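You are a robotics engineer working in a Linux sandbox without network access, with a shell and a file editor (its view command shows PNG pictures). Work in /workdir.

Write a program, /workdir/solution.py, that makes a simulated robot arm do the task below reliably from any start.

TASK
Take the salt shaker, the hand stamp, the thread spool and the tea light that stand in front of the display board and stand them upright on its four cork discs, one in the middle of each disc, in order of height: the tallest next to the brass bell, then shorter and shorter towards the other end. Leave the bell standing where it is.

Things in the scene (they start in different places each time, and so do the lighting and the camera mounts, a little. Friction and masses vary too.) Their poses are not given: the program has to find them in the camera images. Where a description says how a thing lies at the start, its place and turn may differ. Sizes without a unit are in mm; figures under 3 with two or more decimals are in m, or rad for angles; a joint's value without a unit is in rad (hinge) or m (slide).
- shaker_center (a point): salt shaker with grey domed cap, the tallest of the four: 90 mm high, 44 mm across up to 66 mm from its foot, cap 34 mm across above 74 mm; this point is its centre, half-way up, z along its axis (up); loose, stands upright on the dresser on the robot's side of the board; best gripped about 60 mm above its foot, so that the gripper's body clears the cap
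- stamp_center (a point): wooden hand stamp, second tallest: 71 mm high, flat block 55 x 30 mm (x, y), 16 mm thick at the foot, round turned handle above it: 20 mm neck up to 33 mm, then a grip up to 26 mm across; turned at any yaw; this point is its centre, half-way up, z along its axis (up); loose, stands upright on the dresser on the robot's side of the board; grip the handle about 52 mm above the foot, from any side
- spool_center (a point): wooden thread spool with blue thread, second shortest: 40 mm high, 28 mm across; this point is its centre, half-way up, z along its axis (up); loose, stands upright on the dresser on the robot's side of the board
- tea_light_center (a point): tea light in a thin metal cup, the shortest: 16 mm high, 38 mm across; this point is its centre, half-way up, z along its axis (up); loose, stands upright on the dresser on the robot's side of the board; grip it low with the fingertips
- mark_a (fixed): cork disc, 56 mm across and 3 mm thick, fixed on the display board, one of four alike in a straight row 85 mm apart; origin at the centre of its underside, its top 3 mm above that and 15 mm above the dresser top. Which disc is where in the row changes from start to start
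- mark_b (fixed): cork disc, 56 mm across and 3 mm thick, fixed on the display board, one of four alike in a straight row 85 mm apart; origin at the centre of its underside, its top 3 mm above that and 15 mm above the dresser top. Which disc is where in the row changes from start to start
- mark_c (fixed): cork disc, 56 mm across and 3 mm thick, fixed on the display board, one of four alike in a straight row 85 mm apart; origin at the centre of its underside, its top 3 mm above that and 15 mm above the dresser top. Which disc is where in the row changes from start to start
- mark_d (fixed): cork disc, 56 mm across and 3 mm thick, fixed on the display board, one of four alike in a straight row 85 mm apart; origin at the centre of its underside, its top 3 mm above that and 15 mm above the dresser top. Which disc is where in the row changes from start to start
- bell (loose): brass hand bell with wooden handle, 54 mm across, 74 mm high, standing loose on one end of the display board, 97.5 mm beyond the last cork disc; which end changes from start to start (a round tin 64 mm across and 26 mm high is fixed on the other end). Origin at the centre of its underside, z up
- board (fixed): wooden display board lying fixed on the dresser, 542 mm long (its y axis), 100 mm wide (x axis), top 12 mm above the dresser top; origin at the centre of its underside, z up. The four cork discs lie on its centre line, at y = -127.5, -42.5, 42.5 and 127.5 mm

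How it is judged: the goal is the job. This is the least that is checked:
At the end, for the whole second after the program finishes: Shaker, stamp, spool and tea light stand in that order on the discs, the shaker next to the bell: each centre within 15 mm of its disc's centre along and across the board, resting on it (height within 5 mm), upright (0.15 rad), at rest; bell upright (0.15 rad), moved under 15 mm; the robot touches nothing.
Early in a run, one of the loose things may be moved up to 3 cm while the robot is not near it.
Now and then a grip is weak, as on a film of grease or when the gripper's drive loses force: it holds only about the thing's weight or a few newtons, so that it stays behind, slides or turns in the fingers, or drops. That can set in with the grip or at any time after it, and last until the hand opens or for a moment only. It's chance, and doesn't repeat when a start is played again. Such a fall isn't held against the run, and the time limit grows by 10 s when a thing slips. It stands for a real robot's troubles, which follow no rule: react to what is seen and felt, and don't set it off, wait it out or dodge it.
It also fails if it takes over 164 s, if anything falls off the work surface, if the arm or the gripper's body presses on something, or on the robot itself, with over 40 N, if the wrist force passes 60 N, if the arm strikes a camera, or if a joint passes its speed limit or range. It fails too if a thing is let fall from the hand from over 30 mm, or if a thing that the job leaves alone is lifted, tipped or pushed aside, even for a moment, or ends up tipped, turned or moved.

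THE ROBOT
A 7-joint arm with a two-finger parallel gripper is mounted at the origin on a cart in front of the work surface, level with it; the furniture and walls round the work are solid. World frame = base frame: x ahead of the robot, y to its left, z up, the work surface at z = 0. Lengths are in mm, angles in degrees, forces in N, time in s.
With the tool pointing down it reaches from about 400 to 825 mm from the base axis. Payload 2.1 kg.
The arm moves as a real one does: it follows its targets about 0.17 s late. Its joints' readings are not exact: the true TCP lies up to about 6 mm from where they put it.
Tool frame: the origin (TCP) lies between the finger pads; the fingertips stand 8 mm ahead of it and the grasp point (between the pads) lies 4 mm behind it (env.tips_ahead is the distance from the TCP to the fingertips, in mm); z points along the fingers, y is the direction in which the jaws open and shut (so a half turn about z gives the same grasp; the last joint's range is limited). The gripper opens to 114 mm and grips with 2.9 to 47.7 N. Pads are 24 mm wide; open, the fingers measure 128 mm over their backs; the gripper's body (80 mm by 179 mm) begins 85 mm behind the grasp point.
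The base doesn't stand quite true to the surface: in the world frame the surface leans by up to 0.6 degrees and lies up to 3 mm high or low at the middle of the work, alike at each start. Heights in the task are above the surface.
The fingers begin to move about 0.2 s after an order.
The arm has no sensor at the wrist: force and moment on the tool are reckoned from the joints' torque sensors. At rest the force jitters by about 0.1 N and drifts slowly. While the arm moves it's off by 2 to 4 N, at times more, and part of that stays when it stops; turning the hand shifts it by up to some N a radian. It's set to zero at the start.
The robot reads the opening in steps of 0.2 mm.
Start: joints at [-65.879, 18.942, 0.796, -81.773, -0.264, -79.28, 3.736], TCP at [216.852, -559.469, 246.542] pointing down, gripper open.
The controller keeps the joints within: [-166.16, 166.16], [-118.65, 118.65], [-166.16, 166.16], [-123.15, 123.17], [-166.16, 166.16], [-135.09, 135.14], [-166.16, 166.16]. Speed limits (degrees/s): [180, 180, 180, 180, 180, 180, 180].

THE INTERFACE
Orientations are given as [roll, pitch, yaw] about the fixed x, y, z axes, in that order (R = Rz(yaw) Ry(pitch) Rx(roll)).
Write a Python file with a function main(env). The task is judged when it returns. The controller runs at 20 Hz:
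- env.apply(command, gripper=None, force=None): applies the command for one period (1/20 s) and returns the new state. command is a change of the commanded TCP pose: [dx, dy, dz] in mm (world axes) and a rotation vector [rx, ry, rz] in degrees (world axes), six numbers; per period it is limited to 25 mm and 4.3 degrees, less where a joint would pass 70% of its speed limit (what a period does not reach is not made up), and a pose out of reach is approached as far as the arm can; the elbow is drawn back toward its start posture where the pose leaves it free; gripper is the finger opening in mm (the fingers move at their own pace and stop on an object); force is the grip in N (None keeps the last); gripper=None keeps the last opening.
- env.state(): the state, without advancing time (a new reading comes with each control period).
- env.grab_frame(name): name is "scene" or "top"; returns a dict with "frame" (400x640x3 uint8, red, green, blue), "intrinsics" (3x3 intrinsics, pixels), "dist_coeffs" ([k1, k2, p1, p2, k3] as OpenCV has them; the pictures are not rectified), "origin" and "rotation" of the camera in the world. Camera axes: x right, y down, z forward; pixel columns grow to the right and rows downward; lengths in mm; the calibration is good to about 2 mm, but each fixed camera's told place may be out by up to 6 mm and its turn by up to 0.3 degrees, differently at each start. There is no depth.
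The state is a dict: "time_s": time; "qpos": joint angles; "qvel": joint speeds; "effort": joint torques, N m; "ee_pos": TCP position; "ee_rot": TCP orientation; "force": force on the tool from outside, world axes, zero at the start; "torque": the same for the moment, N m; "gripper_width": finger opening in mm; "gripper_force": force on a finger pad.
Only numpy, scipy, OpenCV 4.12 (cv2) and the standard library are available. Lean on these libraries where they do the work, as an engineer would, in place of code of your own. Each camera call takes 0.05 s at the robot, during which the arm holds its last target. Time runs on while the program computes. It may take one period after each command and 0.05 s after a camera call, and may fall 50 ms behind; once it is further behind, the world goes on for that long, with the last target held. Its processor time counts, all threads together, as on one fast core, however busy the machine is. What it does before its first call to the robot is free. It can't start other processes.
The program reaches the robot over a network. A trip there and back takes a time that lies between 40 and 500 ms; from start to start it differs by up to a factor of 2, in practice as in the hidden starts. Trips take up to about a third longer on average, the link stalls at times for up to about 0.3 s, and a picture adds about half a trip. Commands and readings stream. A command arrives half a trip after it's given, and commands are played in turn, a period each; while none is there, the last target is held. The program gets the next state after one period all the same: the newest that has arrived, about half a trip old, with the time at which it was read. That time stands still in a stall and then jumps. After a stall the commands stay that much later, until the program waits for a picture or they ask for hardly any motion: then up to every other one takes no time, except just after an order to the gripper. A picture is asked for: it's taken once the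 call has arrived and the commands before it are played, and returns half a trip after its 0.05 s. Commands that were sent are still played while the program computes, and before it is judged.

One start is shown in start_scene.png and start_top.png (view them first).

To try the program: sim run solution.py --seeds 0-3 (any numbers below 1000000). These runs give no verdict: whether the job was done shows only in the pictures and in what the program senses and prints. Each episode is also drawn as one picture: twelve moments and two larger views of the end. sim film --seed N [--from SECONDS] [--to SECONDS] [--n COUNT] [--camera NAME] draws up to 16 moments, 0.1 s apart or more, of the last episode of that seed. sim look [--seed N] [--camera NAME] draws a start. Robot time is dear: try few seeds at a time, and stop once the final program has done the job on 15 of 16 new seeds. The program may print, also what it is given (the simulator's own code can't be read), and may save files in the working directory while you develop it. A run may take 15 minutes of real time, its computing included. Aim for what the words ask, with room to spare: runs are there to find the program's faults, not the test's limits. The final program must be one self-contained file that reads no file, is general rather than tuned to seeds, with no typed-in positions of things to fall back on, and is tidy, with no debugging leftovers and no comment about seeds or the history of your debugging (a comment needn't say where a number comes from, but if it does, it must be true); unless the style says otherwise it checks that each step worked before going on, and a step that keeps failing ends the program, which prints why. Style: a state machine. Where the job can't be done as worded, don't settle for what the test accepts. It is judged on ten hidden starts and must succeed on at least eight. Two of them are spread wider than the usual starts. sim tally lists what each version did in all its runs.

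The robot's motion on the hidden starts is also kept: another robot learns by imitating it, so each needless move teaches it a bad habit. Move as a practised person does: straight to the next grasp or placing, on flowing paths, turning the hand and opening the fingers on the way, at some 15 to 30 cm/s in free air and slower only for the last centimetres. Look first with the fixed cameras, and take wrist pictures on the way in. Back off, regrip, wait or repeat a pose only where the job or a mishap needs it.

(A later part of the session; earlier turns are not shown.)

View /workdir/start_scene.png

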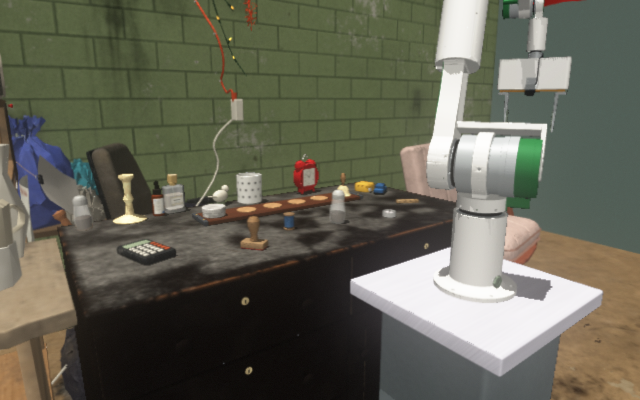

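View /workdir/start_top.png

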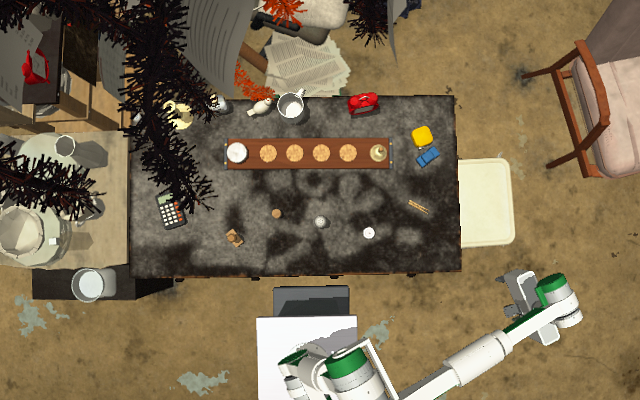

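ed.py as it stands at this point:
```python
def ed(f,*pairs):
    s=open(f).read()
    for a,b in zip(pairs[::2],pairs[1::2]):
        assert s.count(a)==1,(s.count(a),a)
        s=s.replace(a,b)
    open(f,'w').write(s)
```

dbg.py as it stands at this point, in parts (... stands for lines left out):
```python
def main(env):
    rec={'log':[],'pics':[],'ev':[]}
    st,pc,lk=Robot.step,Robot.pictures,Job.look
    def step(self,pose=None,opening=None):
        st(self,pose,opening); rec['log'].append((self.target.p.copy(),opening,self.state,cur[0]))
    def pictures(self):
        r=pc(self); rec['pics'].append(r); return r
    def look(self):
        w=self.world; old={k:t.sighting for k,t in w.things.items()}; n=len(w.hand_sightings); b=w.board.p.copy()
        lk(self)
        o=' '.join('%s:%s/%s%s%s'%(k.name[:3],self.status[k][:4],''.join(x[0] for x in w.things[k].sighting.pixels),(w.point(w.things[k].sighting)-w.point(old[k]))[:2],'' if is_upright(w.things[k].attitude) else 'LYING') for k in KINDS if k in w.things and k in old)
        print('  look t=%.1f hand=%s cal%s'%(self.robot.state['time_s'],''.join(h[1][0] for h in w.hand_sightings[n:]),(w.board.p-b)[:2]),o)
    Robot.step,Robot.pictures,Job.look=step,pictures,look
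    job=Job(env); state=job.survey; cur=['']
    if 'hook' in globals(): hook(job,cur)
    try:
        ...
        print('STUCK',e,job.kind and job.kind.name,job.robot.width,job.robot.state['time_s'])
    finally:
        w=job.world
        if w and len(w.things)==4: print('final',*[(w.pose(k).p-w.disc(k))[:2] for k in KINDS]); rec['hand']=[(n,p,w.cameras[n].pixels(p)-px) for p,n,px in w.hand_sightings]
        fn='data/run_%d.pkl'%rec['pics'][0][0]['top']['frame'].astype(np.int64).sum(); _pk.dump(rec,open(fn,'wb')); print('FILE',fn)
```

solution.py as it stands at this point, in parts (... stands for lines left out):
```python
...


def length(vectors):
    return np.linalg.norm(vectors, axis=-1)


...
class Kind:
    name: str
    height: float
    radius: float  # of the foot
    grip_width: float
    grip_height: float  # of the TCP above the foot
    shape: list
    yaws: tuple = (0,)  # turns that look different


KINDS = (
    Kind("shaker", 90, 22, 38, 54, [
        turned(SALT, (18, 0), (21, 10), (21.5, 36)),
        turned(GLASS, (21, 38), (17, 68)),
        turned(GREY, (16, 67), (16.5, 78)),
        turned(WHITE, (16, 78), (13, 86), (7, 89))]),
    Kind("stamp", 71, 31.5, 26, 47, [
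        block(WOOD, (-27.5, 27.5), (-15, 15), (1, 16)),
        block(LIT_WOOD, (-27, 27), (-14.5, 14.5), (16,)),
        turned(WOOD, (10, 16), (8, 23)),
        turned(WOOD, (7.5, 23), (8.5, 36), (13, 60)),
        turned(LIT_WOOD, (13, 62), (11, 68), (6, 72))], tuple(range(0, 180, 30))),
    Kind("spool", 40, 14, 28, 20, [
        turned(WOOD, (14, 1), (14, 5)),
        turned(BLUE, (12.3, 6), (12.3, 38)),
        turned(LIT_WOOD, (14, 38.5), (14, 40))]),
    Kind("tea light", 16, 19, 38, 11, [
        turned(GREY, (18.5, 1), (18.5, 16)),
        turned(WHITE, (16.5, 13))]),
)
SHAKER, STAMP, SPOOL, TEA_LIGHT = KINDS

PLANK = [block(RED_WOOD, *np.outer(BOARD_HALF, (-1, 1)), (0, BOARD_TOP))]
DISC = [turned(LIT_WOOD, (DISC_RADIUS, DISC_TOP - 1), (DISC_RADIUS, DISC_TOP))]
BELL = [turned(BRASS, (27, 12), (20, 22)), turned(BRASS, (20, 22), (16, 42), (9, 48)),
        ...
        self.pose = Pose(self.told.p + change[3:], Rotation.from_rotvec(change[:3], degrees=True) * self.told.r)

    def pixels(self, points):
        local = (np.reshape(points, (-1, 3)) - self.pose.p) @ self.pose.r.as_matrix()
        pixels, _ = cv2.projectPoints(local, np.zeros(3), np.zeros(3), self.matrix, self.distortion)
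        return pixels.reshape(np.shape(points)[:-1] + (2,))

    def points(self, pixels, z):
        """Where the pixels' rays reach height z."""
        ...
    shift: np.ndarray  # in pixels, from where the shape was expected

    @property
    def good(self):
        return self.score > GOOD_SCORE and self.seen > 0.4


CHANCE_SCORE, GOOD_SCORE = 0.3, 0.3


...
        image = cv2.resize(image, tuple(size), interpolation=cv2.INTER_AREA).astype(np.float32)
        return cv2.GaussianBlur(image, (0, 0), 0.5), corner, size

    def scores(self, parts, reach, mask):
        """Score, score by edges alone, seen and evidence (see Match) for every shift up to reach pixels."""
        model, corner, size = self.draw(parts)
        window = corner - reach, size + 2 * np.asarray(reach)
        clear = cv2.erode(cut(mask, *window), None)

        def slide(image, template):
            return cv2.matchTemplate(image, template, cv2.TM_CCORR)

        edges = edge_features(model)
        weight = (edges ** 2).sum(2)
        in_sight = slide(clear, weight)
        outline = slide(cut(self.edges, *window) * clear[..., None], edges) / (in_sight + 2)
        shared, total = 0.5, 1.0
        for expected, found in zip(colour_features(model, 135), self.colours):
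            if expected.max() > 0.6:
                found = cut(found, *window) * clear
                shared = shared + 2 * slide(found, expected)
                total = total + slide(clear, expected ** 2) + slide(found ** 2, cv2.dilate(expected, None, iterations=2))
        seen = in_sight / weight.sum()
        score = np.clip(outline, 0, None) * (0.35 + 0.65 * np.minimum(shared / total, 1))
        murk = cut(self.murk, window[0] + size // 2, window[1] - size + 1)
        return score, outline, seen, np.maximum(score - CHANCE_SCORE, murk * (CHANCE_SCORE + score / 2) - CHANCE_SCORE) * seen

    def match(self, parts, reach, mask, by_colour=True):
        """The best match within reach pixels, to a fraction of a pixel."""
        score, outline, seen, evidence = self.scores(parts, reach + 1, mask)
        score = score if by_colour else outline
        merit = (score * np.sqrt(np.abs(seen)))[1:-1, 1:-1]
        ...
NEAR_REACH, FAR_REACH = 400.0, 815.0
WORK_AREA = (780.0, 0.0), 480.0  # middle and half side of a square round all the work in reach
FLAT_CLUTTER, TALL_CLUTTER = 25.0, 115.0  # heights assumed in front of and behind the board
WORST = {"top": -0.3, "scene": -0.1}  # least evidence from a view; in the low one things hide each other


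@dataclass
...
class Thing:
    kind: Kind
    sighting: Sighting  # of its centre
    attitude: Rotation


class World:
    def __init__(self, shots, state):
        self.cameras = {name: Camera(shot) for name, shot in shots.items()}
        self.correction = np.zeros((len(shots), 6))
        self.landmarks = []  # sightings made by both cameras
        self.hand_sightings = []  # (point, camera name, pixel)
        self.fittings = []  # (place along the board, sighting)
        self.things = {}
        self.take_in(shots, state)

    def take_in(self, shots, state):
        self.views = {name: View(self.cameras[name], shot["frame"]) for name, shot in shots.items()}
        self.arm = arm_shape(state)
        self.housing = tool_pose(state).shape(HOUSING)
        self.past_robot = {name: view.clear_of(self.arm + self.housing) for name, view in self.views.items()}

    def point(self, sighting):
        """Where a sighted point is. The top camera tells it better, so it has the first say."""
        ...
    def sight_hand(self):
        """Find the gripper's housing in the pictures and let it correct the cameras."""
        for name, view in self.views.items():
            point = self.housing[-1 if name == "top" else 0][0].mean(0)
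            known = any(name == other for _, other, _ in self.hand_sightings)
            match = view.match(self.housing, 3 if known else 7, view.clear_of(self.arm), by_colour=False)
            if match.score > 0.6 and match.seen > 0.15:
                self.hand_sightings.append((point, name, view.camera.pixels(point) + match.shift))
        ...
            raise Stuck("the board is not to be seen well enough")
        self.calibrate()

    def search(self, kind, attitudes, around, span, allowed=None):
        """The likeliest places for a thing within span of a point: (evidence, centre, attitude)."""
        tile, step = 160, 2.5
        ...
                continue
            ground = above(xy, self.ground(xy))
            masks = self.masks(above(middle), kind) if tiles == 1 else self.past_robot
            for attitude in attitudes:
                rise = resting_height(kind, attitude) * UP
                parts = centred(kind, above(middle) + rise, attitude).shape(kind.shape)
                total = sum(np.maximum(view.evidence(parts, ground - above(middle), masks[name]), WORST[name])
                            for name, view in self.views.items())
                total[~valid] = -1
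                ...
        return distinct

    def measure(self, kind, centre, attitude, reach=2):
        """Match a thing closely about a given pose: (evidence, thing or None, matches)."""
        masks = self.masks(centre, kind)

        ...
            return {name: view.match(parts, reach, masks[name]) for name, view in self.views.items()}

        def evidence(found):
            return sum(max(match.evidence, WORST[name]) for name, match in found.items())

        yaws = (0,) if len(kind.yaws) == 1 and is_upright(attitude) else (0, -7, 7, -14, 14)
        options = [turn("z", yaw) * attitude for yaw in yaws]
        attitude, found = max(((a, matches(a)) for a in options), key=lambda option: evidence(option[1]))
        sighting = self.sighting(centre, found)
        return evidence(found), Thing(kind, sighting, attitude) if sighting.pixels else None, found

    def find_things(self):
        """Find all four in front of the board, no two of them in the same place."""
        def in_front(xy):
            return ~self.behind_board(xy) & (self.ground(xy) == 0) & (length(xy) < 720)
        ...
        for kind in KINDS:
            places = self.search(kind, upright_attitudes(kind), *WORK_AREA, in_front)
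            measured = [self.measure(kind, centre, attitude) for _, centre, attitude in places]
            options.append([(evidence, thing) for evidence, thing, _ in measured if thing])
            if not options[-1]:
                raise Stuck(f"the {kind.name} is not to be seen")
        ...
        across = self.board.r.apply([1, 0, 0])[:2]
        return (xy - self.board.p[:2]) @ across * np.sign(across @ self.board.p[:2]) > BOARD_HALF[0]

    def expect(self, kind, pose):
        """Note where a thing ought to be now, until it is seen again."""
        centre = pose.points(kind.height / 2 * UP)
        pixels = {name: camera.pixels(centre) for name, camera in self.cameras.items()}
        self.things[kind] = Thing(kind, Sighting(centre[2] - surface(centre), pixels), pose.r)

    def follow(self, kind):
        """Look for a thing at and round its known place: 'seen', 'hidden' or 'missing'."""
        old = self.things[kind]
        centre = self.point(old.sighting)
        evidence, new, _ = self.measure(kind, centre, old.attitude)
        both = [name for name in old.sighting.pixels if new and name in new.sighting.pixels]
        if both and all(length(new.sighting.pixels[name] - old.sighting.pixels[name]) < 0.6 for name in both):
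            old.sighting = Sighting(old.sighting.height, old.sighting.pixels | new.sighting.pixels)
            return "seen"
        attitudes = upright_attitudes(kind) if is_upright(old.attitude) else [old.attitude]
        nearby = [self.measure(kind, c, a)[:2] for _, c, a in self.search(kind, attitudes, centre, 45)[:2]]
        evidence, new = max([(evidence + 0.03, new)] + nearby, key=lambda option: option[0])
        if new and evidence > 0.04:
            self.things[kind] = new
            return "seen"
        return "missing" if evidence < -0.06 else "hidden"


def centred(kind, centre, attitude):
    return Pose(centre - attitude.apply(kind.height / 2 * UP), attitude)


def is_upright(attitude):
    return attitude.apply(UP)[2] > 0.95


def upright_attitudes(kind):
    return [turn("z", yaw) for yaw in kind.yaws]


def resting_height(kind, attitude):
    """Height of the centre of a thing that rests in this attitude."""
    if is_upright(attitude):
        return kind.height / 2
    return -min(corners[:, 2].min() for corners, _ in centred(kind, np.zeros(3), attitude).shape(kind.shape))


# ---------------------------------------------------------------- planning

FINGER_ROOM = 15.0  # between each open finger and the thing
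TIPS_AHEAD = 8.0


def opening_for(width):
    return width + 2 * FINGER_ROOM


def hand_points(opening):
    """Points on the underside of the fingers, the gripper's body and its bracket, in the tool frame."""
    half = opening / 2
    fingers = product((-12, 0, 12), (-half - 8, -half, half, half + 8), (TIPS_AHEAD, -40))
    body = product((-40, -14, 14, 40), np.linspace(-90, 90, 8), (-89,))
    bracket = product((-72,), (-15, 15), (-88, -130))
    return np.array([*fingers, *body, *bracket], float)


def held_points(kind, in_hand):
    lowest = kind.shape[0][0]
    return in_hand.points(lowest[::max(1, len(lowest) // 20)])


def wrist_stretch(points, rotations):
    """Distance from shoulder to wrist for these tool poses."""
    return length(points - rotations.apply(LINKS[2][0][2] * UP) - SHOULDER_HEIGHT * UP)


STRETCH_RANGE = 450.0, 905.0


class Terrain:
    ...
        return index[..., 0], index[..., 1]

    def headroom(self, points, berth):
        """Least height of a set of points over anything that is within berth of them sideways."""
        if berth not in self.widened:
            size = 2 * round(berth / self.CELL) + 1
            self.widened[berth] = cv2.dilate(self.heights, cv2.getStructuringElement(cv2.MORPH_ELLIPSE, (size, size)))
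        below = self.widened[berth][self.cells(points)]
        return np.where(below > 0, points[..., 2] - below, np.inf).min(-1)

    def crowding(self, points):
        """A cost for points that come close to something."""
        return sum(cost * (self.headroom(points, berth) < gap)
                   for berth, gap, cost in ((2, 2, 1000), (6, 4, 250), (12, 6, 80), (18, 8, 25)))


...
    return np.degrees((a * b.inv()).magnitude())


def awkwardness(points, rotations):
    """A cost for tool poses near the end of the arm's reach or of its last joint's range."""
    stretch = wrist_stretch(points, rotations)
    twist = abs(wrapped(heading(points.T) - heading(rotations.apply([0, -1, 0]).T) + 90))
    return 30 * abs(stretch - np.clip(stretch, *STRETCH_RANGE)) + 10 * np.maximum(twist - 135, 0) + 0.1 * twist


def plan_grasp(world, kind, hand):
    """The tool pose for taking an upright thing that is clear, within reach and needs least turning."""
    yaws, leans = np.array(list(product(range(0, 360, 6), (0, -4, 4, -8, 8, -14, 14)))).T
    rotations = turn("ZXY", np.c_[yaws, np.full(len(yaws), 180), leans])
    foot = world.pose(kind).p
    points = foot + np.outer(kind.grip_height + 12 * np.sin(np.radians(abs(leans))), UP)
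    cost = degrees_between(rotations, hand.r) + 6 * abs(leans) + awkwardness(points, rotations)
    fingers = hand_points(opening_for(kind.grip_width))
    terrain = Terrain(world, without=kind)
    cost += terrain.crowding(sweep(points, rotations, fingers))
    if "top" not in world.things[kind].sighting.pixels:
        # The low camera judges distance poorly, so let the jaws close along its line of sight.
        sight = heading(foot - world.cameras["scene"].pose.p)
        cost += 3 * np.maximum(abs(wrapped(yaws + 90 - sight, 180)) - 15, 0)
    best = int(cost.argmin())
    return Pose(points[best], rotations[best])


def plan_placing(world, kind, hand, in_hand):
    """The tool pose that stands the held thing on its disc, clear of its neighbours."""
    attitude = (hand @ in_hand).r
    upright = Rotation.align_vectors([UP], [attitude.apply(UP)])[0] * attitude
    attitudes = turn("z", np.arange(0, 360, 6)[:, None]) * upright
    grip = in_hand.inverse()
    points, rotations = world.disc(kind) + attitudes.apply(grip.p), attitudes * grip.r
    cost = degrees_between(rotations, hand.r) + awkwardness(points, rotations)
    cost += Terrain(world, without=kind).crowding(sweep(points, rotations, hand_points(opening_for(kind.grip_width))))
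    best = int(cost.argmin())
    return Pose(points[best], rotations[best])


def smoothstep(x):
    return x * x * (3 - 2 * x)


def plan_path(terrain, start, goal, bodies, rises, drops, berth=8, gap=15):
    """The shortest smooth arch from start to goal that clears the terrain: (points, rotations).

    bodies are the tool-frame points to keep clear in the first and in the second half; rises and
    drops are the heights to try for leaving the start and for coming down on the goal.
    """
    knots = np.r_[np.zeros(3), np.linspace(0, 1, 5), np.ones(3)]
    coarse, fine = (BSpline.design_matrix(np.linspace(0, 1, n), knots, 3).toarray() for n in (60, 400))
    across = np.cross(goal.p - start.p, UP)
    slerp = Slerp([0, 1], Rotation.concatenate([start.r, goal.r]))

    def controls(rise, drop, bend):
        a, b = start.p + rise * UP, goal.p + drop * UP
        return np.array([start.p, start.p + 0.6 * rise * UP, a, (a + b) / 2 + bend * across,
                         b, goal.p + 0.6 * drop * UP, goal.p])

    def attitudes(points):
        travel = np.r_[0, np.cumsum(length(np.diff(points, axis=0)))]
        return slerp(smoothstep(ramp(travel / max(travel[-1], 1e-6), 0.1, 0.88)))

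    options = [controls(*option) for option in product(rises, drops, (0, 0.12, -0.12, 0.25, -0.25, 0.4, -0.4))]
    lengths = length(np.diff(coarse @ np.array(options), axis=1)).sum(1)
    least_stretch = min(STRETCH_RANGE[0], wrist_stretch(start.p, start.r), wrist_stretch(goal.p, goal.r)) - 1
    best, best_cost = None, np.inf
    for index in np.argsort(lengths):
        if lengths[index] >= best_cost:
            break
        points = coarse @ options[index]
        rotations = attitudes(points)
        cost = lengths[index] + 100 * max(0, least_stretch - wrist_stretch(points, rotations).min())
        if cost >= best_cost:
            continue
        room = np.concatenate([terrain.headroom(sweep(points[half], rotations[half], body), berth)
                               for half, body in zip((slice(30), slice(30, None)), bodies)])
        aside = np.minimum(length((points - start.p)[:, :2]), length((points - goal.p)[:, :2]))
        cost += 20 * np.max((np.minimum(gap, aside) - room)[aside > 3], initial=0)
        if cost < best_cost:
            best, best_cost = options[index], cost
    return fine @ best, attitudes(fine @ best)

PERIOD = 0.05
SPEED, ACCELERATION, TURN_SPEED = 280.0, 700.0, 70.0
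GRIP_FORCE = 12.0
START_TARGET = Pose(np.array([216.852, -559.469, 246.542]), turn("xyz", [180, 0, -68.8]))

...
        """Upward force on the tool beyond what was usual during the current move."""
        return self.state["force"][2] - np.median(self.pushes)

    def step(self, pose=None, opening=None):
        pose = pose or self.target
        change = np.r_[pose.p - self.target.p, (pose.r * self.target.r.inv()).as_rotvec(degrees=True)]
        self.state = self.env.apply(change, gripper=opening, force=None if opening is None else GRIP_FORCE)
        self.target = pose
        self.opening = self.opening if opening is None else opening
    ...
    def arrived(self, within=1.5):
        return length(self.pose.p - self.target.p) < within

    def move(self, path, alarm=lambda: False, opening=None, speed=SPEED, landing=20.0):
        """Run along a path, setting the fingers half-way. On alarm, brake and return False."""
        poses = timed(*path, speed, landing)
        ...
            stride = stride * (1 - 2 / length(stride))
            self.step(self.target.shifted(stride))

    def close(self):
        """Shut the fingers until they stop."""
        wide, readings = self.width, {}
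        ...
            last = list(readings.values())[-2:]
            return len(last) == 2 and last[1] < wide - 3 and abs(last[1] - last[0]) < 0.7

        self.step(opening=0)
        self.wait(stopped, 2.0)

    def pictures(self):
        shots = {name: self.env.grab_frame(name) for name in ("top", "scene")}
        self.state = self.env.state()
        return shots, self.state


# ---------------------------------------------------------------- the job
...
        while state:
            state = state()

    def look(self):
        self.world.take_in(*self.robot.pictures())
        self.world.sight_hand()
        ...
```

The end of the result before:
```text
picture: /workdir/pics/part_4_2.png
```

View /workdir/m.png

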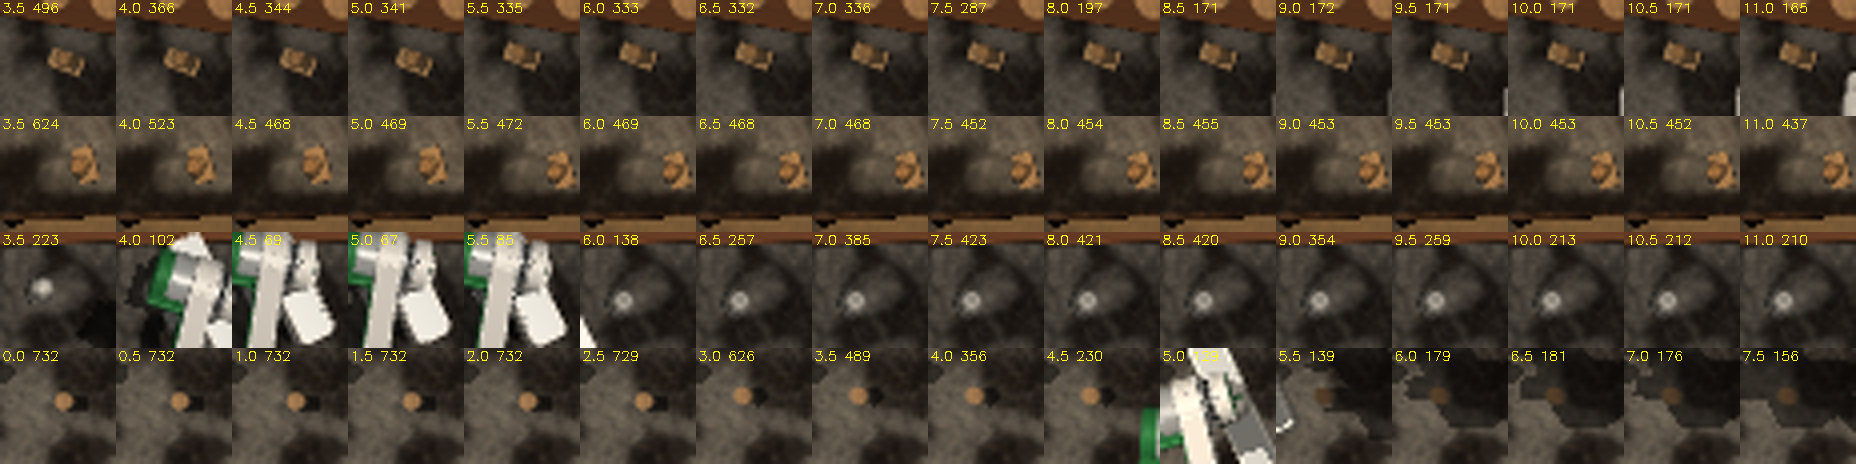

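```bash
cd /workdir; python3 - <<'E'
exec(open('solution.py').read())
import pickle
np.set_printoptions(suppress=True,precision=2,linewidth=200)
row=[]
for s in range(4):
    r=pickle.load(open(f'data/r{s}.pkl','rb')); w=World(*r['pics'][0]); w.find_board(); w.find_things()
    P=w.pose(SHAKER)
    for i in range(3 if s==3 else 2):
        w.take_in(*r['pics'][i]); v=w.views['scene']
        print(s,i,v.match(P.shape(SHAKER.shape),7,w.past_robot['scene']),v.match(P.shape(SHAKER.shape),7,w.past_robot['scene'],False))
        row.append(cv2.resize(cv2.getRectSubPix(r['pics'][i][0]['scene']['frame'],(35,51),tuple(v.camera.pixels(P.p+45*UP).round())),None,fx=6,fy=6,interpolation=0))
cv2.imwrite('m.png',np.hstack(row)[...,::-1])
E
```

View /workdir/m.png

```text
0 0 Match(score=0.6952463388442993, seen=0.9999999403953552, evidence=0.394022673368454, shift=array([0.03, 0.11])) Match(score=0.6944283246994019, seen=0.9999999403953552, evidence=0.394022673368454, shift=array([0.03, 0.06]))
0 1 Match(score=0.4879341721534729, seen=0.9999999403953552, evidence=0.18308766186237335, shift=array([0.07, 0.65])) Match(score=0.5949186086654663, seen=0.9999999403953552, evidence=0.18308766186237335, shift=array([0.07, 0.56]))
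1 0 Match(score=0.7248228788375854, seen=1.0000001192092896, evidence=0.4213133454322815, shift=array([-0.11,  0.16])) Match(score=0.7241685390472412, seen=1.0000001192092896, evidence=0.4213133454322815, shift=array([-0.13,  0.12]))
1 1 Match(score=0.7367405891418457, seen=1.0000001192092896, evidence=0.4335540533065796, shift=array([-0.12,  0.13])) Match(score=0.7363449335098267, seen=1.0000001192092896, evidence=0.4335540533065796, shift=array([-0.14,  0.09]))
2 0 Match(score=0.45510953664779663, seen=1.0000001192092896, evidence=0.14030469954013824, shift=array([ 0.31, -0.33])) Match(score=0.4646710157394409, seen=1.0000001192092896, evidence=0.14030469954013824, shift=array([ 0.3 , -0.38]))
2 1 Match(score=0.46182137727737427, seen=0.9999101161956787, evidence=0.1451910436153412, shift=array([ 0.61, -0.26])) Match(score=0.4709674119949341, seen=0.9999101161956787, evidence=0.1451910436153412, shift=array([ 0.58, -0.3 ]))
3 0 Match(score=0.4855128228664398, seen=1.0, evidence=0.17825409770011902, shift=array([-0.28, -0.1 ])) Match(score=0.4847594201564789, seen=1.0, evidence=0.17825409770011902, shift=array([-0.28, -0.06]))
3 1 Match(score=0.30121496319770813, seen=1.0, evidence=-0.00784909725189209, shift=array([-0.3 ,  1.49])) Match(score=0.44688963890075684, seen=1.0, evidence=-0.008166342973709106, shift=array([-0.23,  2.21]))
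3 2 Match(score=0.5415782928466797, seen=1.0, evidence=0.24108988046646118, shift=array([4.06, 0.97])) Match(score=0.5419555306434631, seen=1.0, evidence=0.24108988046646118, shift=array([4.06, 0.91]))
```

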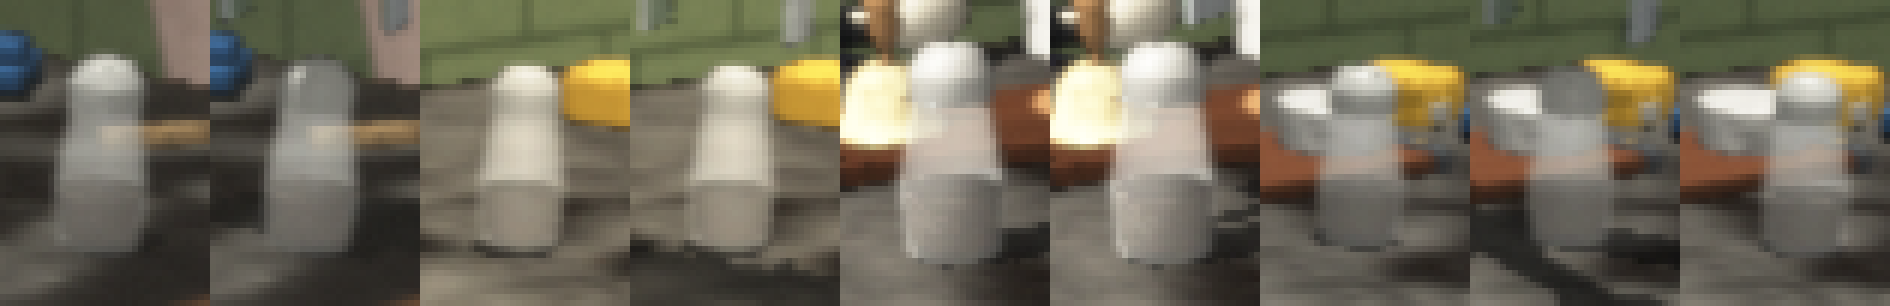

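```bash
cd /workdir; python3 - <<'E'
from ed import ed
import re
ed('p1.py',
"""    def scores(self, parts, reach, mask):""","""    def scores(self, parts, reach, mask, earlier=None):""",
'''for every shift up to reach pixels."""''','''for every shift up to reach pixels.

        Given an earlier view, only the edges that showed in it are looked for.
        """''',
"""        edges = edge_features(model)
""","""        edges = edge_features(model)
        if earlier:
            before = cut(earlier.edges, corner, size)
            edges = before * ramp((before * edges).sum(2, keepdims=True), 0, 0.5)
""",
"in_sight / weight.sum()","in_sight / (weight.sum() + 1e-6)",
"mask, by_colour=True):","mask, by_colour=True, earlier=None):","reach + 1, mask)","reach + 1, mask, earlier)",
"""        local = (np.reshape(points, (-1, 3)) - self.pose.p) @ self.pose.r.as_matrix()
        pixels, _ = cv2.projectPoints(local, np.zeros(3), np.zeros(3), self.matrix, self.distortion)
        return pixels.reshape(np.shape(points)[:-1] + (2,))
""",'''        """As cv2.projectPoints, which is too slow for whole grids because it adds derivatives."""
        local = (points - self.pose.p) @ self.pose.r.as_matrix()
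        x, y = local[..., 0] / local[..., 2], local[..., 1] / local[..., 2]
        k1, k2, p1, p2, k3 = self.distortion
        r2 = x * x + y * y
        gain = 1 + r2 * (k1 + r2 * (k2 + r2 * k3)) + 2 * (p1 * y + p2 * x)
        return np.stack([x * gain + p2 * r2, y * gain + p1 * r2], -1) @ self.matrix[:2, :2].T + self.matrix[:2, 2]
''',
"    return np.linalg.norm(vectors, axis=-1)",'    return np.sqrt(np.einsum("...i,...i", vectors, vectors))',
"    radius: float  # of the foot\n","",
"    grip_height: float  # of the TCP above the foot\n","    grip_height: float  # of the TCP above the foot\n    fallen_grip: float  # the same, along its axis, when it lies on its side\n",
'90, 22, 38, 54,','90, 38, 54, 36,','71, 31.5, 26, 47,','71, 26, 47, 42,','40, 14, 28, 20,','40, 28, 20, 22,','16, 19, 38, 11,','16, 38, 11, 8,',
"""
    @property
    def good(self):
        return self.score > GOOD_SCORE and self.seen > 0.4
""","""
    @property
    def good(self):
        return self.score > CHANCE_SCORE and self.seen > 0.45
""","CHANCE_SCORE, GOOD_SCORE = 0.3, 0.3","CHANCE_SCORE = 0.3  # about the most that a shape scores where it is not")

s=open('p2.py').read()
a=s.index("    def expect(self"); b=s.index("def centred(")
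s=s[:a]+'''    def expect(self, kind, pose):
        """Note where the hand left a thing."""
        centre = pose.points(kind.height / 2 * UP)
        pixels = {name: camera.pixels(centre) for name, camera in self.cameras.items()}
        self.things[kind] = Thing(kind, Sighting(centre[2] - surface(centre), pixels), pose.r, None)

    def has_stayed(self, kind):
        """Whether a thing's outline is just where it was when it was measured, shadows or not."""
        thing = self.things[kind]
        silhouette = [(corners, WHITE) for corners, _ in self.pose(kind).shape(kind.shape)]
        masks = self.masks(self.point(thing.sighting), kind)
        matches = [self.views[name].match(silhouette, 4, masks[name], by_colour=False, earlier=thing.views[name])
                   for name in thing.sighting.pixels]
        matches = [match for match in matches if match.seen > 0.6]
        return bool(matches) and all(match.score > 0.45 and length(match.shift) < 0.45 for match in matches)

    def follow(self, kind):
        """Look for a thing at and round its known place, and say how well it is known now."""
        old = self.things[kind]
        if old.views and "top" in old.sighting.pixels and self.has_stayed(kind):
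            return Known.WELL
        centre = self.point(old.sighting)
        here, same = self.measure(kind, centre, old.attitude, reach=1)
        attitudes = upright_attitudes(kind) if is_upright(old.attitude) else [old.attitude]
        best, new = self.best_match(kind, attitudes, centre, 45)
        from_top = new is not None and "top" in new.sighting.pixels
        if old.views and not from_top and self.has_stayed(kind):
            return Known.WELL
        # Where the hand put a thing is known better than a doubtful match can tell.
        if new and best > (0.03 if old.views else max(here, 0) + 0.15):
            self.things[kind] = new
            return Known.WELL if from_top else Known.ROUGHLY
        if same:
            return Known.WELL
        return Known.MISSING if here < -0.05 else Known.HIDDEN

    def find_again(self, kind):
        """Search ever wider for a thing that got away, standing or fallen."""
        old = self.things[kind]
        centre = self.point(old.sighting)
        attitudes = upright_attitudes(kind) + fallen_attitudes(kind)
        for around, span, enough in ((centre, 80, 0.15), (centre, 160, 0.1), (*WORK_AREA, 0.06)):
            evidence, new = self.best_match(kind, attitudes, around, span, self.off_clutter)
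            if new and evidence > enough:
                self.things[kind] = new
                return Known.WELL if "top" in new.sighting.pixels else Known.ROUGHLY
        return Known.MISSING

    def off_clutter(self, xy):
        return cKDTree(self.clutter[:, :2]).query(xy, distance_upper_bound=12)[0] > 12

    def best_match(self, kind, attitudes, around, span, allowed=None):
        places = self.search(kind, attitudes, around, span, allowed)
        return max([(-1.0, None)] + [self.measure(kind, centre, attitude) for _, centre, attitude in places[:3]],
                   key=lambda option: option[0])


'''+s[b:]
open('p2.py','w').write(s)
ed('p2.py',"    attitude: Rotation\n",'''    attitude: Rotation
    views: dict  # in which it was measured; None if it is only known to have been put there


class Known(IntEnum):
    """What the latest look made of a thing."""
    MISSING, HIDDEN, ROUGHLY, WELL = range(4)
''',
"def __init__(self, shots, state):","def __init__(self, shots):","        self.take_in(shots, state)","        self.board = self.clutter = None\n        self.take_in(shots)",
"def take_in(self, shots, state):","def take_in(self, shots):",
"""        self.arm = arm_shape(state)
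        self.housing = tool_pose(state).shape(HOUSING)
        self.past_robot = {name: view.clear_of(self.arm + self.housing) for name, view in self.views.items()}
""","""        self.arm = {name: arm_shape(shot["state"]) for name, shot in shots.items()}
        self.housing = {name: tool_pose(shot["state"]).shape(HOUSING) for name, shot in shots.items()}
        self.past_robot = {name: self.views[name].clear_of(self.arm[name] + self.housing[name]) for name in shots}
""",
'self.housing[-1 if','self.housing[name][-1 if',"view.match(self.housing, 3 if known else 7, view.clear_of(self.arm),","view.match(self.housing[name], 3 if known else 7, view.clear_of(self.arm[name]),",
"(evidence, thing or None, matches)","(evidence, thing or None)",
"""        sighting = self.sighting(centre, found)
        return evidence(found), Thing(kind, sighting, attitude) if sighting.pixels else None, found
""","""        sighting = self.sighting(centre, found)
        if kind in WOODEN and self.ground(centre) and found["top"].score < 0.5:
            sighting.pixels.pop("top", None)
        return evidence(found), Thing(kind, sighting, attitude, self.views) if sighting.pixels else None
""",
"for evidence, thing, _ in measured","for evidence, thing in measured",
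"max(match.evidence, WORST[name])","max(match.evidence, self.least_evidence(kind, name, centre))",
"""total = sum(np.maximum(view.evidence(parts, ground - above(middle), masks[name]), WORST[name])""","""total = sum(np.maximum(view.evidence(parts, ground - above(middle), masks[name]), least[name])""",
"            for attitude in attitudes:\n","            least = {name: self.least_evidence(kind, name, xy) for name in self.views}\n            for attitude in attitudes:\n",
'''WORST = {"top": -0.3, "scene": -0.1}  # least evidence from a view; in the low one things hide each other
''',"",
"    def search(self,",'''    def least_evidence(self, kind, name, xy):
        """How much a view can say against a place: things hide each other in the low view, and
        from the top wood hardly shows on cork."""
        if name == "scene":
            return -0.1
        return np.where((self.ground(xy) > 0) & (kind in WOODEN), 0.0, -CHANCE_SCORE)

    def search(self,''',
"def resting_height(",'''def fallen_attitudes(kind):
    """The ways a thing can lie: (tilt from upright, turn about its own axis), at any heading."""
    ways = {SHAKER: [(93, 0)], STAMP: [(92, 90), (107, 0)], SPOOL: [(90, 0)], TEA_LIGHT: []}[kind]
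    return [turn("ZYZ", [yaw, *way]) for way in ways for yaw in range(0, 360, 20)]


def resting_height(''')
ed('p1.py',"SHAKER, STAMP, SPOOL, TEA_LIGHT = KINDS\n","SHAKER, STAMP, SPOOL, TEA_LIGHT = KINDS\nWOODEN = STAMP, SPOOL\n")

s=open('p3.py').read()
a=s.index("def awkwardness("); b=s.index("def smoothstep(")
s=s[:a]+'''def awkwardness(points, rotations):
    """A cost for tool poses that are out of reach, or near a limit of the wrist with the elbow up."""
    upper_arm, forearm, hand = (link[0][2] for link in LINKS)
    wrist = points - rotations.apply(hand * UP) - SHOULDER_HEIGHT * UP
    stretch = np.clip(length(wrist), *STRETCH_RANGE)
    dip = np.arccos(wrist[:, 2] / length(wrist))
    dip += np.arccos((stretch ** 2 + forearm ** 2 - upper_arm ** 2) / (2 * stretch * forearm))
    bend = turn("ZY", np.c_[heading(wrist.T), np.degrees(dip)]).inv() * rotations * turn("z", 180)
    angles = bend.as_euler("ZYZ", degrees=True)
    excess = abs(angles - np.clip(angles, (-120, 22, -142), (120, 122, 142))).sum(1)
    return 30 * (abs(length(wrist) - stretch) + excess)


def cheapest(terrain, opening, points, rotations, cost):
    """The best of several tool poses, given their own cost, their reach and the room round them."""
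    hands = sweep(points, rotations, hand_points(opening))
    best = int(np.argmin(cost + awkwardness(points, rotations) + terrain.crowding(hands)))
    return Pose(points[best], rotations[best])


def pointing_down(yaws, leans):
    """All pairings of a yaw with a lean about the jaws' axis: (yaws, leans, rotations)."""
    yaws, leans = np.array(list(product(yaws, leans)), float).T
    return yaws, leans, turn("ZXY", np.c_[yaws, np.full(len(yaws), 180), leans])


def plan_grasp(world, kind, hand):
    """The tool pose and opening for taking a thing, with as little turning as its neighbours allow."""
    pose, opening = world.pose(kind), opening_for(kind.grip_width)
    from_top = "top" in world.things[kind].sighting.pixels
    if is_upright(pose.r):
        yaws, leans, rotations = pointing_down(range(0, 360, 6), (0, -4, 4, -8, 8, -14, 14))
        points = pose.p + np.outer(kind.grip_height + 12 * np.sin(np.radians(abs(leans))), UP)
        cost = degrees_between(rotations, hand.r) + 6 * abs(leans)
        if not from_top:
            # The low camera judges distance poorly, so let the jaws close along its line of sight.
            sight = heading(pose.p - world.cameras["scene"].pose.p)
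            cost += 3 * np.maximum(abs(wrapped(yaws + 90 - sight, 180)) - 15, 0)
            opening += 8
    else:
        # Lean towards its top end, so that the hand still comes from above once it stands again.
        axis = pose.r.apply(UP)
        _, _, rotations = pointing_down(heading(axis) + np.array([0, 180]), (0, -35, 35, -45, 45, -55, 55))
        point = pose.points(kind.fallen_grip * UP)
        point[2] = max(point[2], surface(point) + world.ground(point) + 18)
        points = np.tile(point, (len(rotations), 1))
        slant = np.degrees(np.arcsin(-rotations.apply(UP) @ axis))
        cost = 0.3 * degrees_between(rotations, hand.r) + 9 * abs(slant - 50)
        opening += 8
    return cheapest(Terrain(world, without=kind), opening, points, rotations, cost), opening


def plan_placing(world, kind, hand, in_hand):
    """The tool pose that stands the held thing on its disc.

    A fallen thing that can't get there with this grip is stood on a free spot of the dresser, or
    failing that laid down there with its top away from the robot, to be taken anew.
    """
    held = hand @ in_hand
    upright = Rotation.align_vectors([UP], [held.r.apply(UP)])[0] * held.r
    options = [(world.disc(kind), turn("z", np.arange(0, 360, 6)[:, None]) * upright, 0)]
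    if not is_upright(held.r):
        for radius, angle in product((470, 520), range(-30, 21, 10)):
            spot = above(turn("z", angle).apply([radius, 0, 0]))
            if Terrain(world, without=kind).is_bare(spot, 60):
                outwards = turn("z", angle - heading(held.r.apply(UP)) + np.array([[-50], [0], [50]])) * held.r
                rest = spot + resting_height(kind, held.r) * UP - outwards.apply(kind.height / 2 * UP)
                detour = 0.3 * length(spot - held.p)
                options += [(spot, turn("z", np.arange(0, 360, 20)[:, None]) * upright, 300 + detour),
                            (rest, outwards, 600 + detour)]
    grip = in_hand.inverse()
    points = np.vstack([foot + attitudes.apply(grip.p) for foot, attitudes, _ in options])
    rotations = Rotation.concatenate([attitudes for _, attitudes, _ in options]) * grip.r
    cost = np.concatenate([np.full(len(attitudes), extra) for _, attitudes, extra in options])
    return cheapest(Terrain(world, without=kind), opening_for(kind.grip_width), points, rotations,
                    cost + degrees_between(rotations, hand.r))


'''+s[b:]
a=s.index("TRIES = 5"); b=s.index("def main(")
s=s[:a]+'''TRIES = 6  # at each thing
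TOUCH, KNOCK = 3.0, 9.0  # upward forces that mean a gentle touch and an unforeseen one
PRESS = 2.2  # how far past its resting height a thing is lowered
SLIDE = 30.0  # how far a thing can slide down in the fingers without falling out
ARCHES = (30, 45, 60, 80, 100, 125, 155)


class Job:
    """State machine: each state is a method that acts, checks the outcome and returns the next.

    survey -> come_in -> choose -> reach -> grip -> carry -> set_down -> release -> choose ...
    ... -> withdraw -> choose -> end. A mishap leads through back_off or step_aside to choose.
    """

    def __init__(self, env):
        self.robot = Robot(env)
        self.world = None
        self.known = {}
        self.tries = dict.fromkeys(KINDS, 0)
        self.steps_aside = 0
        self.hand_clear = False
        self.kind = self.in_hand = self.held_width = self.placing = None
        self.has_slid = False

    def run(self):
        state = self.survey
        while state:
            state = state()

    def look(self, skip=None):
        self.world.take_in(self.robot.pictures())
        self.world.sight_hand()
        self.known = {kind: Known.HIDDEN if kind is skip else self.world.follow(kind) for kind in KINDS}

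    def look_from(self, pose, opening=None, rises=ARCHES):
        self.robot.move(self.free_path(pose, opening or self.robot.opening, rises, (0,)), opening=opening, landing=SPEED)
        self.robot.settle(4)
        self.look()

    def free_path(self, goal, opening, rises, drops):
        bodies = hand_points(self.robot.opening), hand_points(opening)
        return plan_path(Terrain(self.world), self.robot.target, goal, bodies, rises, drops)

    def drawn_back(self, bearing):
        """A pose close to the robot and above everything, with the hand pointing down."""
        attitude = self.robot.target.r
        level = Rotation.align_vectors([-UP], [attitude.apply(UP)])[0] * attitude
        rotations = turn("z", np.arange(0, 360, 10)[:, None]) * level
        points = np.tile(turn("z", bearing).apply([NEAR_REACH + 30, 0, 140]), (len(rotations), 1))
        return cheapest(Terrain(self.world), self.robot.opening, points, rotations, degrees_between(rotations, level))

    def is_placed(self, kind):
        pose = self.world.pose(kind)
        miss = (pose.p - self.world.disc(kind))[:2]
        if "top" not in self.world.things[kind].sighting.pixels:
            sight = (pose.p - self.world.cameras["scene"].pose.p)[:2]
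            miss -= 0.4 * sight * (miss @ sight) / (sight @ sight)  # distance is the less certain
        return is_upright(pose.r) and length(miss) < 8

    def count_try(self):
        self.tries[self.kind] += 1
        if self.tries[self.kind] > TRIES:
            raise Stuck(f"the {self.kind.name} is not on its disc after {TRIES} tries")

    def survey(self):
        self.world = World(self.robot.pictures())
        self.world.find_board()
        self.world.find_things()
        self.world.find_clutter()
        self.kind = max(KINDS, key=lambda kind: "scene" in self.world.things[kind].sighting.pixels)
        return self.come_in

    def come_in(self):
        """Bring the hand over the first thing, where the cameras can see the two together."""
        grasp, opening = plan_grasp(self.world, self.kind, self.robot.target)
        self.look_from(Pose(above(grasp.p, SHAKER.height + TIPS_AHEAD + 15), grasp.r), opening, rises=(0,))
        return self.choose

    def choose(self):
        """Take the tallest of the things that the last look showed well, or get a better look."""
        missing = [kind for kind in KINDS if self.known[kind] is Known.MISSING]
        waiting = [kind for kind in KINDS if not self.is_placed(kind)]
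        if missing:
            self.kind = missing[0]
            return self.step_aside
        if not waiting:
            return None if self.hand_clear else self.withdraw
        self.kind = max(waiting, key=lambda kind: (self.known[kind], kind is self.kind))
        if self.known[self.kind] < Known.WELL and not self.steps_aside:
            return self.step_aside
        return self.reach

    def reach(self):
        robot = self.robot
        self.count_try()
        self.steps_aside, self.hand_clear = 0, False
        grasp, opening = plan_grasp(self.world, self.kind, robot.target)
        start = robot.target.p
        fall = start[2] - grasp.p[2]
        if length((start - grasp.p)[:2]) < 15 and fall > 40 and degrees_between(grasp.r, robot.target.r) < 20:
            path = self.free_path(grasp, opening, (0,), (0.8 * fall,))
        else:
            path = self.free_path(grasp, opening, (0,) + ARCHES, ARCHES)
        if not robot.move(path, lambda: robot.push > KNOCK and length(robot.pose.p - start) > 8, opening):
            return self.back_off
        return self.grip

    def grip(self):
        robot, kind = self.robot, self.kind
        pose = self.world.pose(kind)
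        upright = is_upright(pose.r)
        robot.close(GRIP_FORCE if upright else FIRM_GRIP_FORCE)
        if abs(robot.width - kind.grip_width) > (5 if upright else 10) or robot.push > 2 * KNOCK:
            return self.back_off
        self.held_width, self.has_slid = robot.width, False
        self.in_hand = robot.target.inverse() @ pose
        self.placing = plan_placing(self.world, kind, robot.target, self.in_hand)
        return self.carry

    def carry(self):
        robot, kind = self.robot, self.kind
        hanging = SLIDE * self.has_slid
        body = np.vstack([hand_points(robot.width), held_points(kind, self.in_hand.shifted(hanging * UP))])
        path = plan_path(Terrain(self.world, without=kind), robot.target, self.placing.shifted((hanging - PRESS) * UP),
                         (body, body), (0,) + ARCHES, ARCHES, berth=14, gap=22)

        def sliding():
            return abs(robot.width - self.held_width) > (12 if self.has_slid else 2.5)

        robot.move(path, lambda: sliding() or robot.push > KNOCK and length(robot.pose.p - path[0][0]) > 8)
        if sliding():
            return self.feel_slip
        if length((robot.target.p - self.placing.p)[:2]) > 4:
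            self.count_try()
            self.has_slid = True
            robot.move(straight(robot.target, robot.pose.shifted(SLIDE * UP)), landing=SPEED)
            return self.carry
        return self.set_down

    def feel_slip(self):
        """The opening has changed in mid-air: the thing has either slid or gone."""
        robot = self.robot
        where = robot.pose @ self.in_hand
        if robot.wait(lambda: robot.width < self.held_width - 12, 0.3):
            self.world.expect(self.kind, Pose(above(where.p, self.world.ground(where.p)), turn("z", 0)))
            return self.back_off
        self.count_try()
        self.has_slid = True
        return self.carry

    def set_down(self):
        """Lower the thing until it is felt to stand."""
        robot = self.robot

        def landed():
            return robot.push > TOUCH or robot.width < self.held_width - 12

        robot.wait(lambda: landed() or robot.arrived(1.0), 0.6)
        if not landed():
            robot.move(straight(robot.target, self.placing.shifted(-6 * UP)), landed, speed=12 if self.has_slid else 6)
        return self.feel_slip if robot.width < self.held_width - 12 else self.release

    def release(self):
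        """Open the fingers, and meanwhile look at all the other things."""
        robot, kind = self.robot, self.kind
        robot.step(opening=opening_for(kind.grip_width))
        self.world.expect(kind, self.placing @ self.in_hand)
        self.look(skip=kind)
        if not robot.wait(lambda: robot.width > robot.opening - 10, 2.0):
            raise Stuck("the fingers don't open")
        return self.choose

    def withdraw(self):
        self.look_from(self.drawn_back(heading(self.robot.target.p)))
        self.hand_clear = True
        return self.choose

    def back_off(self):
        """After a knock, a bad grip or a drop: let go and rise clear of whatever is there."""
        robot = self.robot
        robot.step(opening=max(opening_for(self.kind.grip_width), robot.opening, min(robot.width + 15, 110)))
        if robot.width > 10:
            robot.wait(lambda: robot.width > robot.opening - 10 or robot.push > KNOCK, 1.0)
        robot.move(straight(robot.target, robot.target.shifted(max(130 - robot.target.p[2], 10) * UP)), landing=SPEED)
        return self.step_aside

    def step_aside(self):
        """Take the arm out of the top camera's way, to one side and then the other, and search."""
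        self.steps_aside += 1
        if self.steps_aside > 3:
            raise Stuck(f"the {self.kind.name} is nowhere to be seen")
        place, hand = heading(self.world.pose(self.kind).p), heading(self.robot.target.p)
        sides = sorted(np.clip([place + 30, place - 42], -70, 45), key=lambda side: abs(side - hand))
        sides = [side for side in sides if abs(side - place) > 24]
        self.look_from(self.drawn_back(sides[0 if self.steps_aside == 1 else -1]), rises=(0,) + ARCHES)
        self.hand_clear = True
        for kind in KINDS:
            if self.known[kind] is Known.MISSING or kind is self.kind:
                self.known[kind] = self.world.find_again(kind)
        return self.choose


'''+s[b:]
open('p3.py','w').write(s)
ed('p3.py',"""    lowest = kind.shape[0][0]
    return in_hand.points(lowest[::max(1, len(lowest) // 20)])


def wrist_stretch(points, rotations):
    \"\"\"Distance from shoulder to wrist for these tool poses.\"\"\"
    return length(points - rotations.apply(LINKS[2][0][2] * UP) - SHOULDER_HEIGHT * UP)


STRETCH_RANGE = 450.0, 905.0
""","""    return in_hand.points(np.vstack([corners[::1 + len(corners) // 16] for corners, _ in kind.shape]))
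""","TIPS_AHEAD = 8.0\n","TIPS_AHEAD = 8.0\nSTRETCH_RANGE = 450.0, 905.0  # from shoulder to wrist\n",
"""        below = self.widened[berth][self.cells(points)]
        return np.where(below > 0, points[..., 2] - below, np.inf).min(-1)
""","""        below = self.widened[berth][self.cells(points)]
        return np.where(below > 0, points[..., 2] - below, points[..., 2] - surface(points) + 6).min(-1)

    def is_bare(self, point, radius):
        (i, j), n = self.cells(point), round(radius / self.CELL)
        return not self.heights[i - n:i + n, j - n:j + n].any()
""",
'''"""Least height of a set of points over anything that is within berth of them sideways."""''','''"""Least height of a set of points over anything that is within berth of them sideways.

        The bare dresser, whose height is well known, may be approached 6 mm closer.
        """''',
"((2, 2, 1000), (6, 4, 250), (12, 6, 80), (18, 8, 25))","((2, 3, 1000), (6, 7, 250), (12, 8, 80), (18, 8, 25))",
"    least_stretch = min(STRETCH_RANGE[0], wrist_stretch(start.p, start.r), wrist_stretch(goal.p, goal.r)) - 1\n","",
"        cost = lengths[index] + 100 * max(0, least_stretch - wrist_stretch(points, rotations).min())\n","        strain = awkwardness(points, rotations)\n        cost = lengths[index] + strain.max() - strain[[0, -1]].max()\n",
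"        aside = np.minimum(length((points - start.p)[:, :2]), length((points - goal.p)[:, :2]))\n","        aside = np.minimum(*(length((points - end.p)[:, :2]) + degrees_between(rotations, end.r) / 3\n                             for end in (start, goal)))\n",
"GRIP_FORCE = 12.0","GRIP_FORCE, FIRM_GRIP_FORCE = 12.0, 25.0",
"def step(self, pose=None, opening=None):","def step(self, pose=None, opening=None, force=None):","force=None if opening is None else GRIP_FORCE","force=force",
"def close(self):","def close(self, force):","self.step(opening=0)","self.step(opening=0, force=force)",
"    def move(self, path,",'''    def settle(self, within):
        """Wait for the arm. If it stops short, the controller has cut some steps: start from there."""
        if not self.wait(lambda: self.arrived(within), 1.5):
            self.target = self.pose

    def move(self, path,''',
"""        shots = {name: self.env.grab_frame(name) for name in ("top", "scene")}
        self.state = self.env.state()
        return shots, self.state
""","""        shots = {name: dict(self.env.grab_frame(name), state=self.env.state()) for name in ("top", "scene")}
        self.state = self.env.state()
        return shots
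""",
"    held = hand @ in_hand\n","    held, terrain = hand @ in_hand, Terrain(world, without=kind)\n","if Terrain(world, without=kind).is_bare","if terrain.is_bare",
"""cheapest(Terrain(world, without=kind), opening_for(kind.grip_width), points, rotations,
                    cost""","cheapest(terrain, opening_for(kind.grip_width), points, rotations, cost")
ed('dbg.py',"def step(self,pose=None,opening=None):","def step(self,pose=None,opening=None,force=None):","st(self,pose,opening);","st(self,pose,opening,force);","def look(self):","def look(self,skip=None):","lk(self)\n","lk(self,skip)\n","self.status[k][:4]","self.known[k].name[:4]",
"rec['pics'][0][0]['top']","rec['pics'][0]['top']",
"    job=Job(env)","""    fa=World.find_again
    def find_again(self,k):
        t=_tm.process_time(); r=fa(self,k); print('  find_again',k.name,r.name,self.pose(k).p,'axis',self.pose(k).r.apply(UP),list(self.things[k].sighting.pixels),'%.1fs'%(_tm.process_time()-t)); return r
    World.find_again=find_again
    job=Job(env)""",
"print('final',*[(w.pose(k).p-w.disc(k))[:2] for k in KINDS])","print('final',*[(''.join(x[0] for x in t.sighting.pixels)+str((w.point(t.sighting)-w.disc(k))[:2]) if t else '?') for k in KINDS for t in [w.measure(k,w.point(w.things[k].sighting),w.things[k].attitude)[1]]])")
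E
cat p1.py p2.py p3.py > solution.py
cat > t6.py <<'E'
from solution import *
import pickle,cProfile,pstats
np.set_printoptions(suppress=True,precision=2,linewidth=200)
def sh(p): return {n:dict(v,state=p[1]) for n,v in p[0].items()}
for s in range(4):
    r=pickle.load(open(f'data/r{s}.pkl','rb'))
    pr=cProfile.Profile(); pr.enable(); w=World(sh(r['pics'][0])); w.find_board(); w.find_things(); w.find_clutter(); pr.disable()
    for i in (1,2):
        w.take_in(sh(r['pics'][i])); o=''
        for k in KINDS:
            t=w.things[k]; sil=[(c,WHITE) for c,_ in w.pose(k).shape(k.shape)]; M=w.masks(w.point(t.sighting),k); o+=' | '+str(w.has_stayed(k))[0]
            for n in t.sighting.pixels:
                m=w.views[n].match(sil,4,M[n],False,t.views[n]); o+=' %.2f/%.1f/%.2f'%(m.score,m.seen,length(m.shift))
        print(s,i,o)
pstats.Stats(pr).sort_stats('tottime').print_stats(10)
E
python3 t6.py
```

```text
Traceback (most recent call last):
  File "/workdir/t6.py", line 1, in <module>
    from solution import *
  File "/workdir/solution.py", line 363, in <module>
    class Known(IntEnum):
                ^^^^^^^
NameError: name 'IntEnum' is not defined
```

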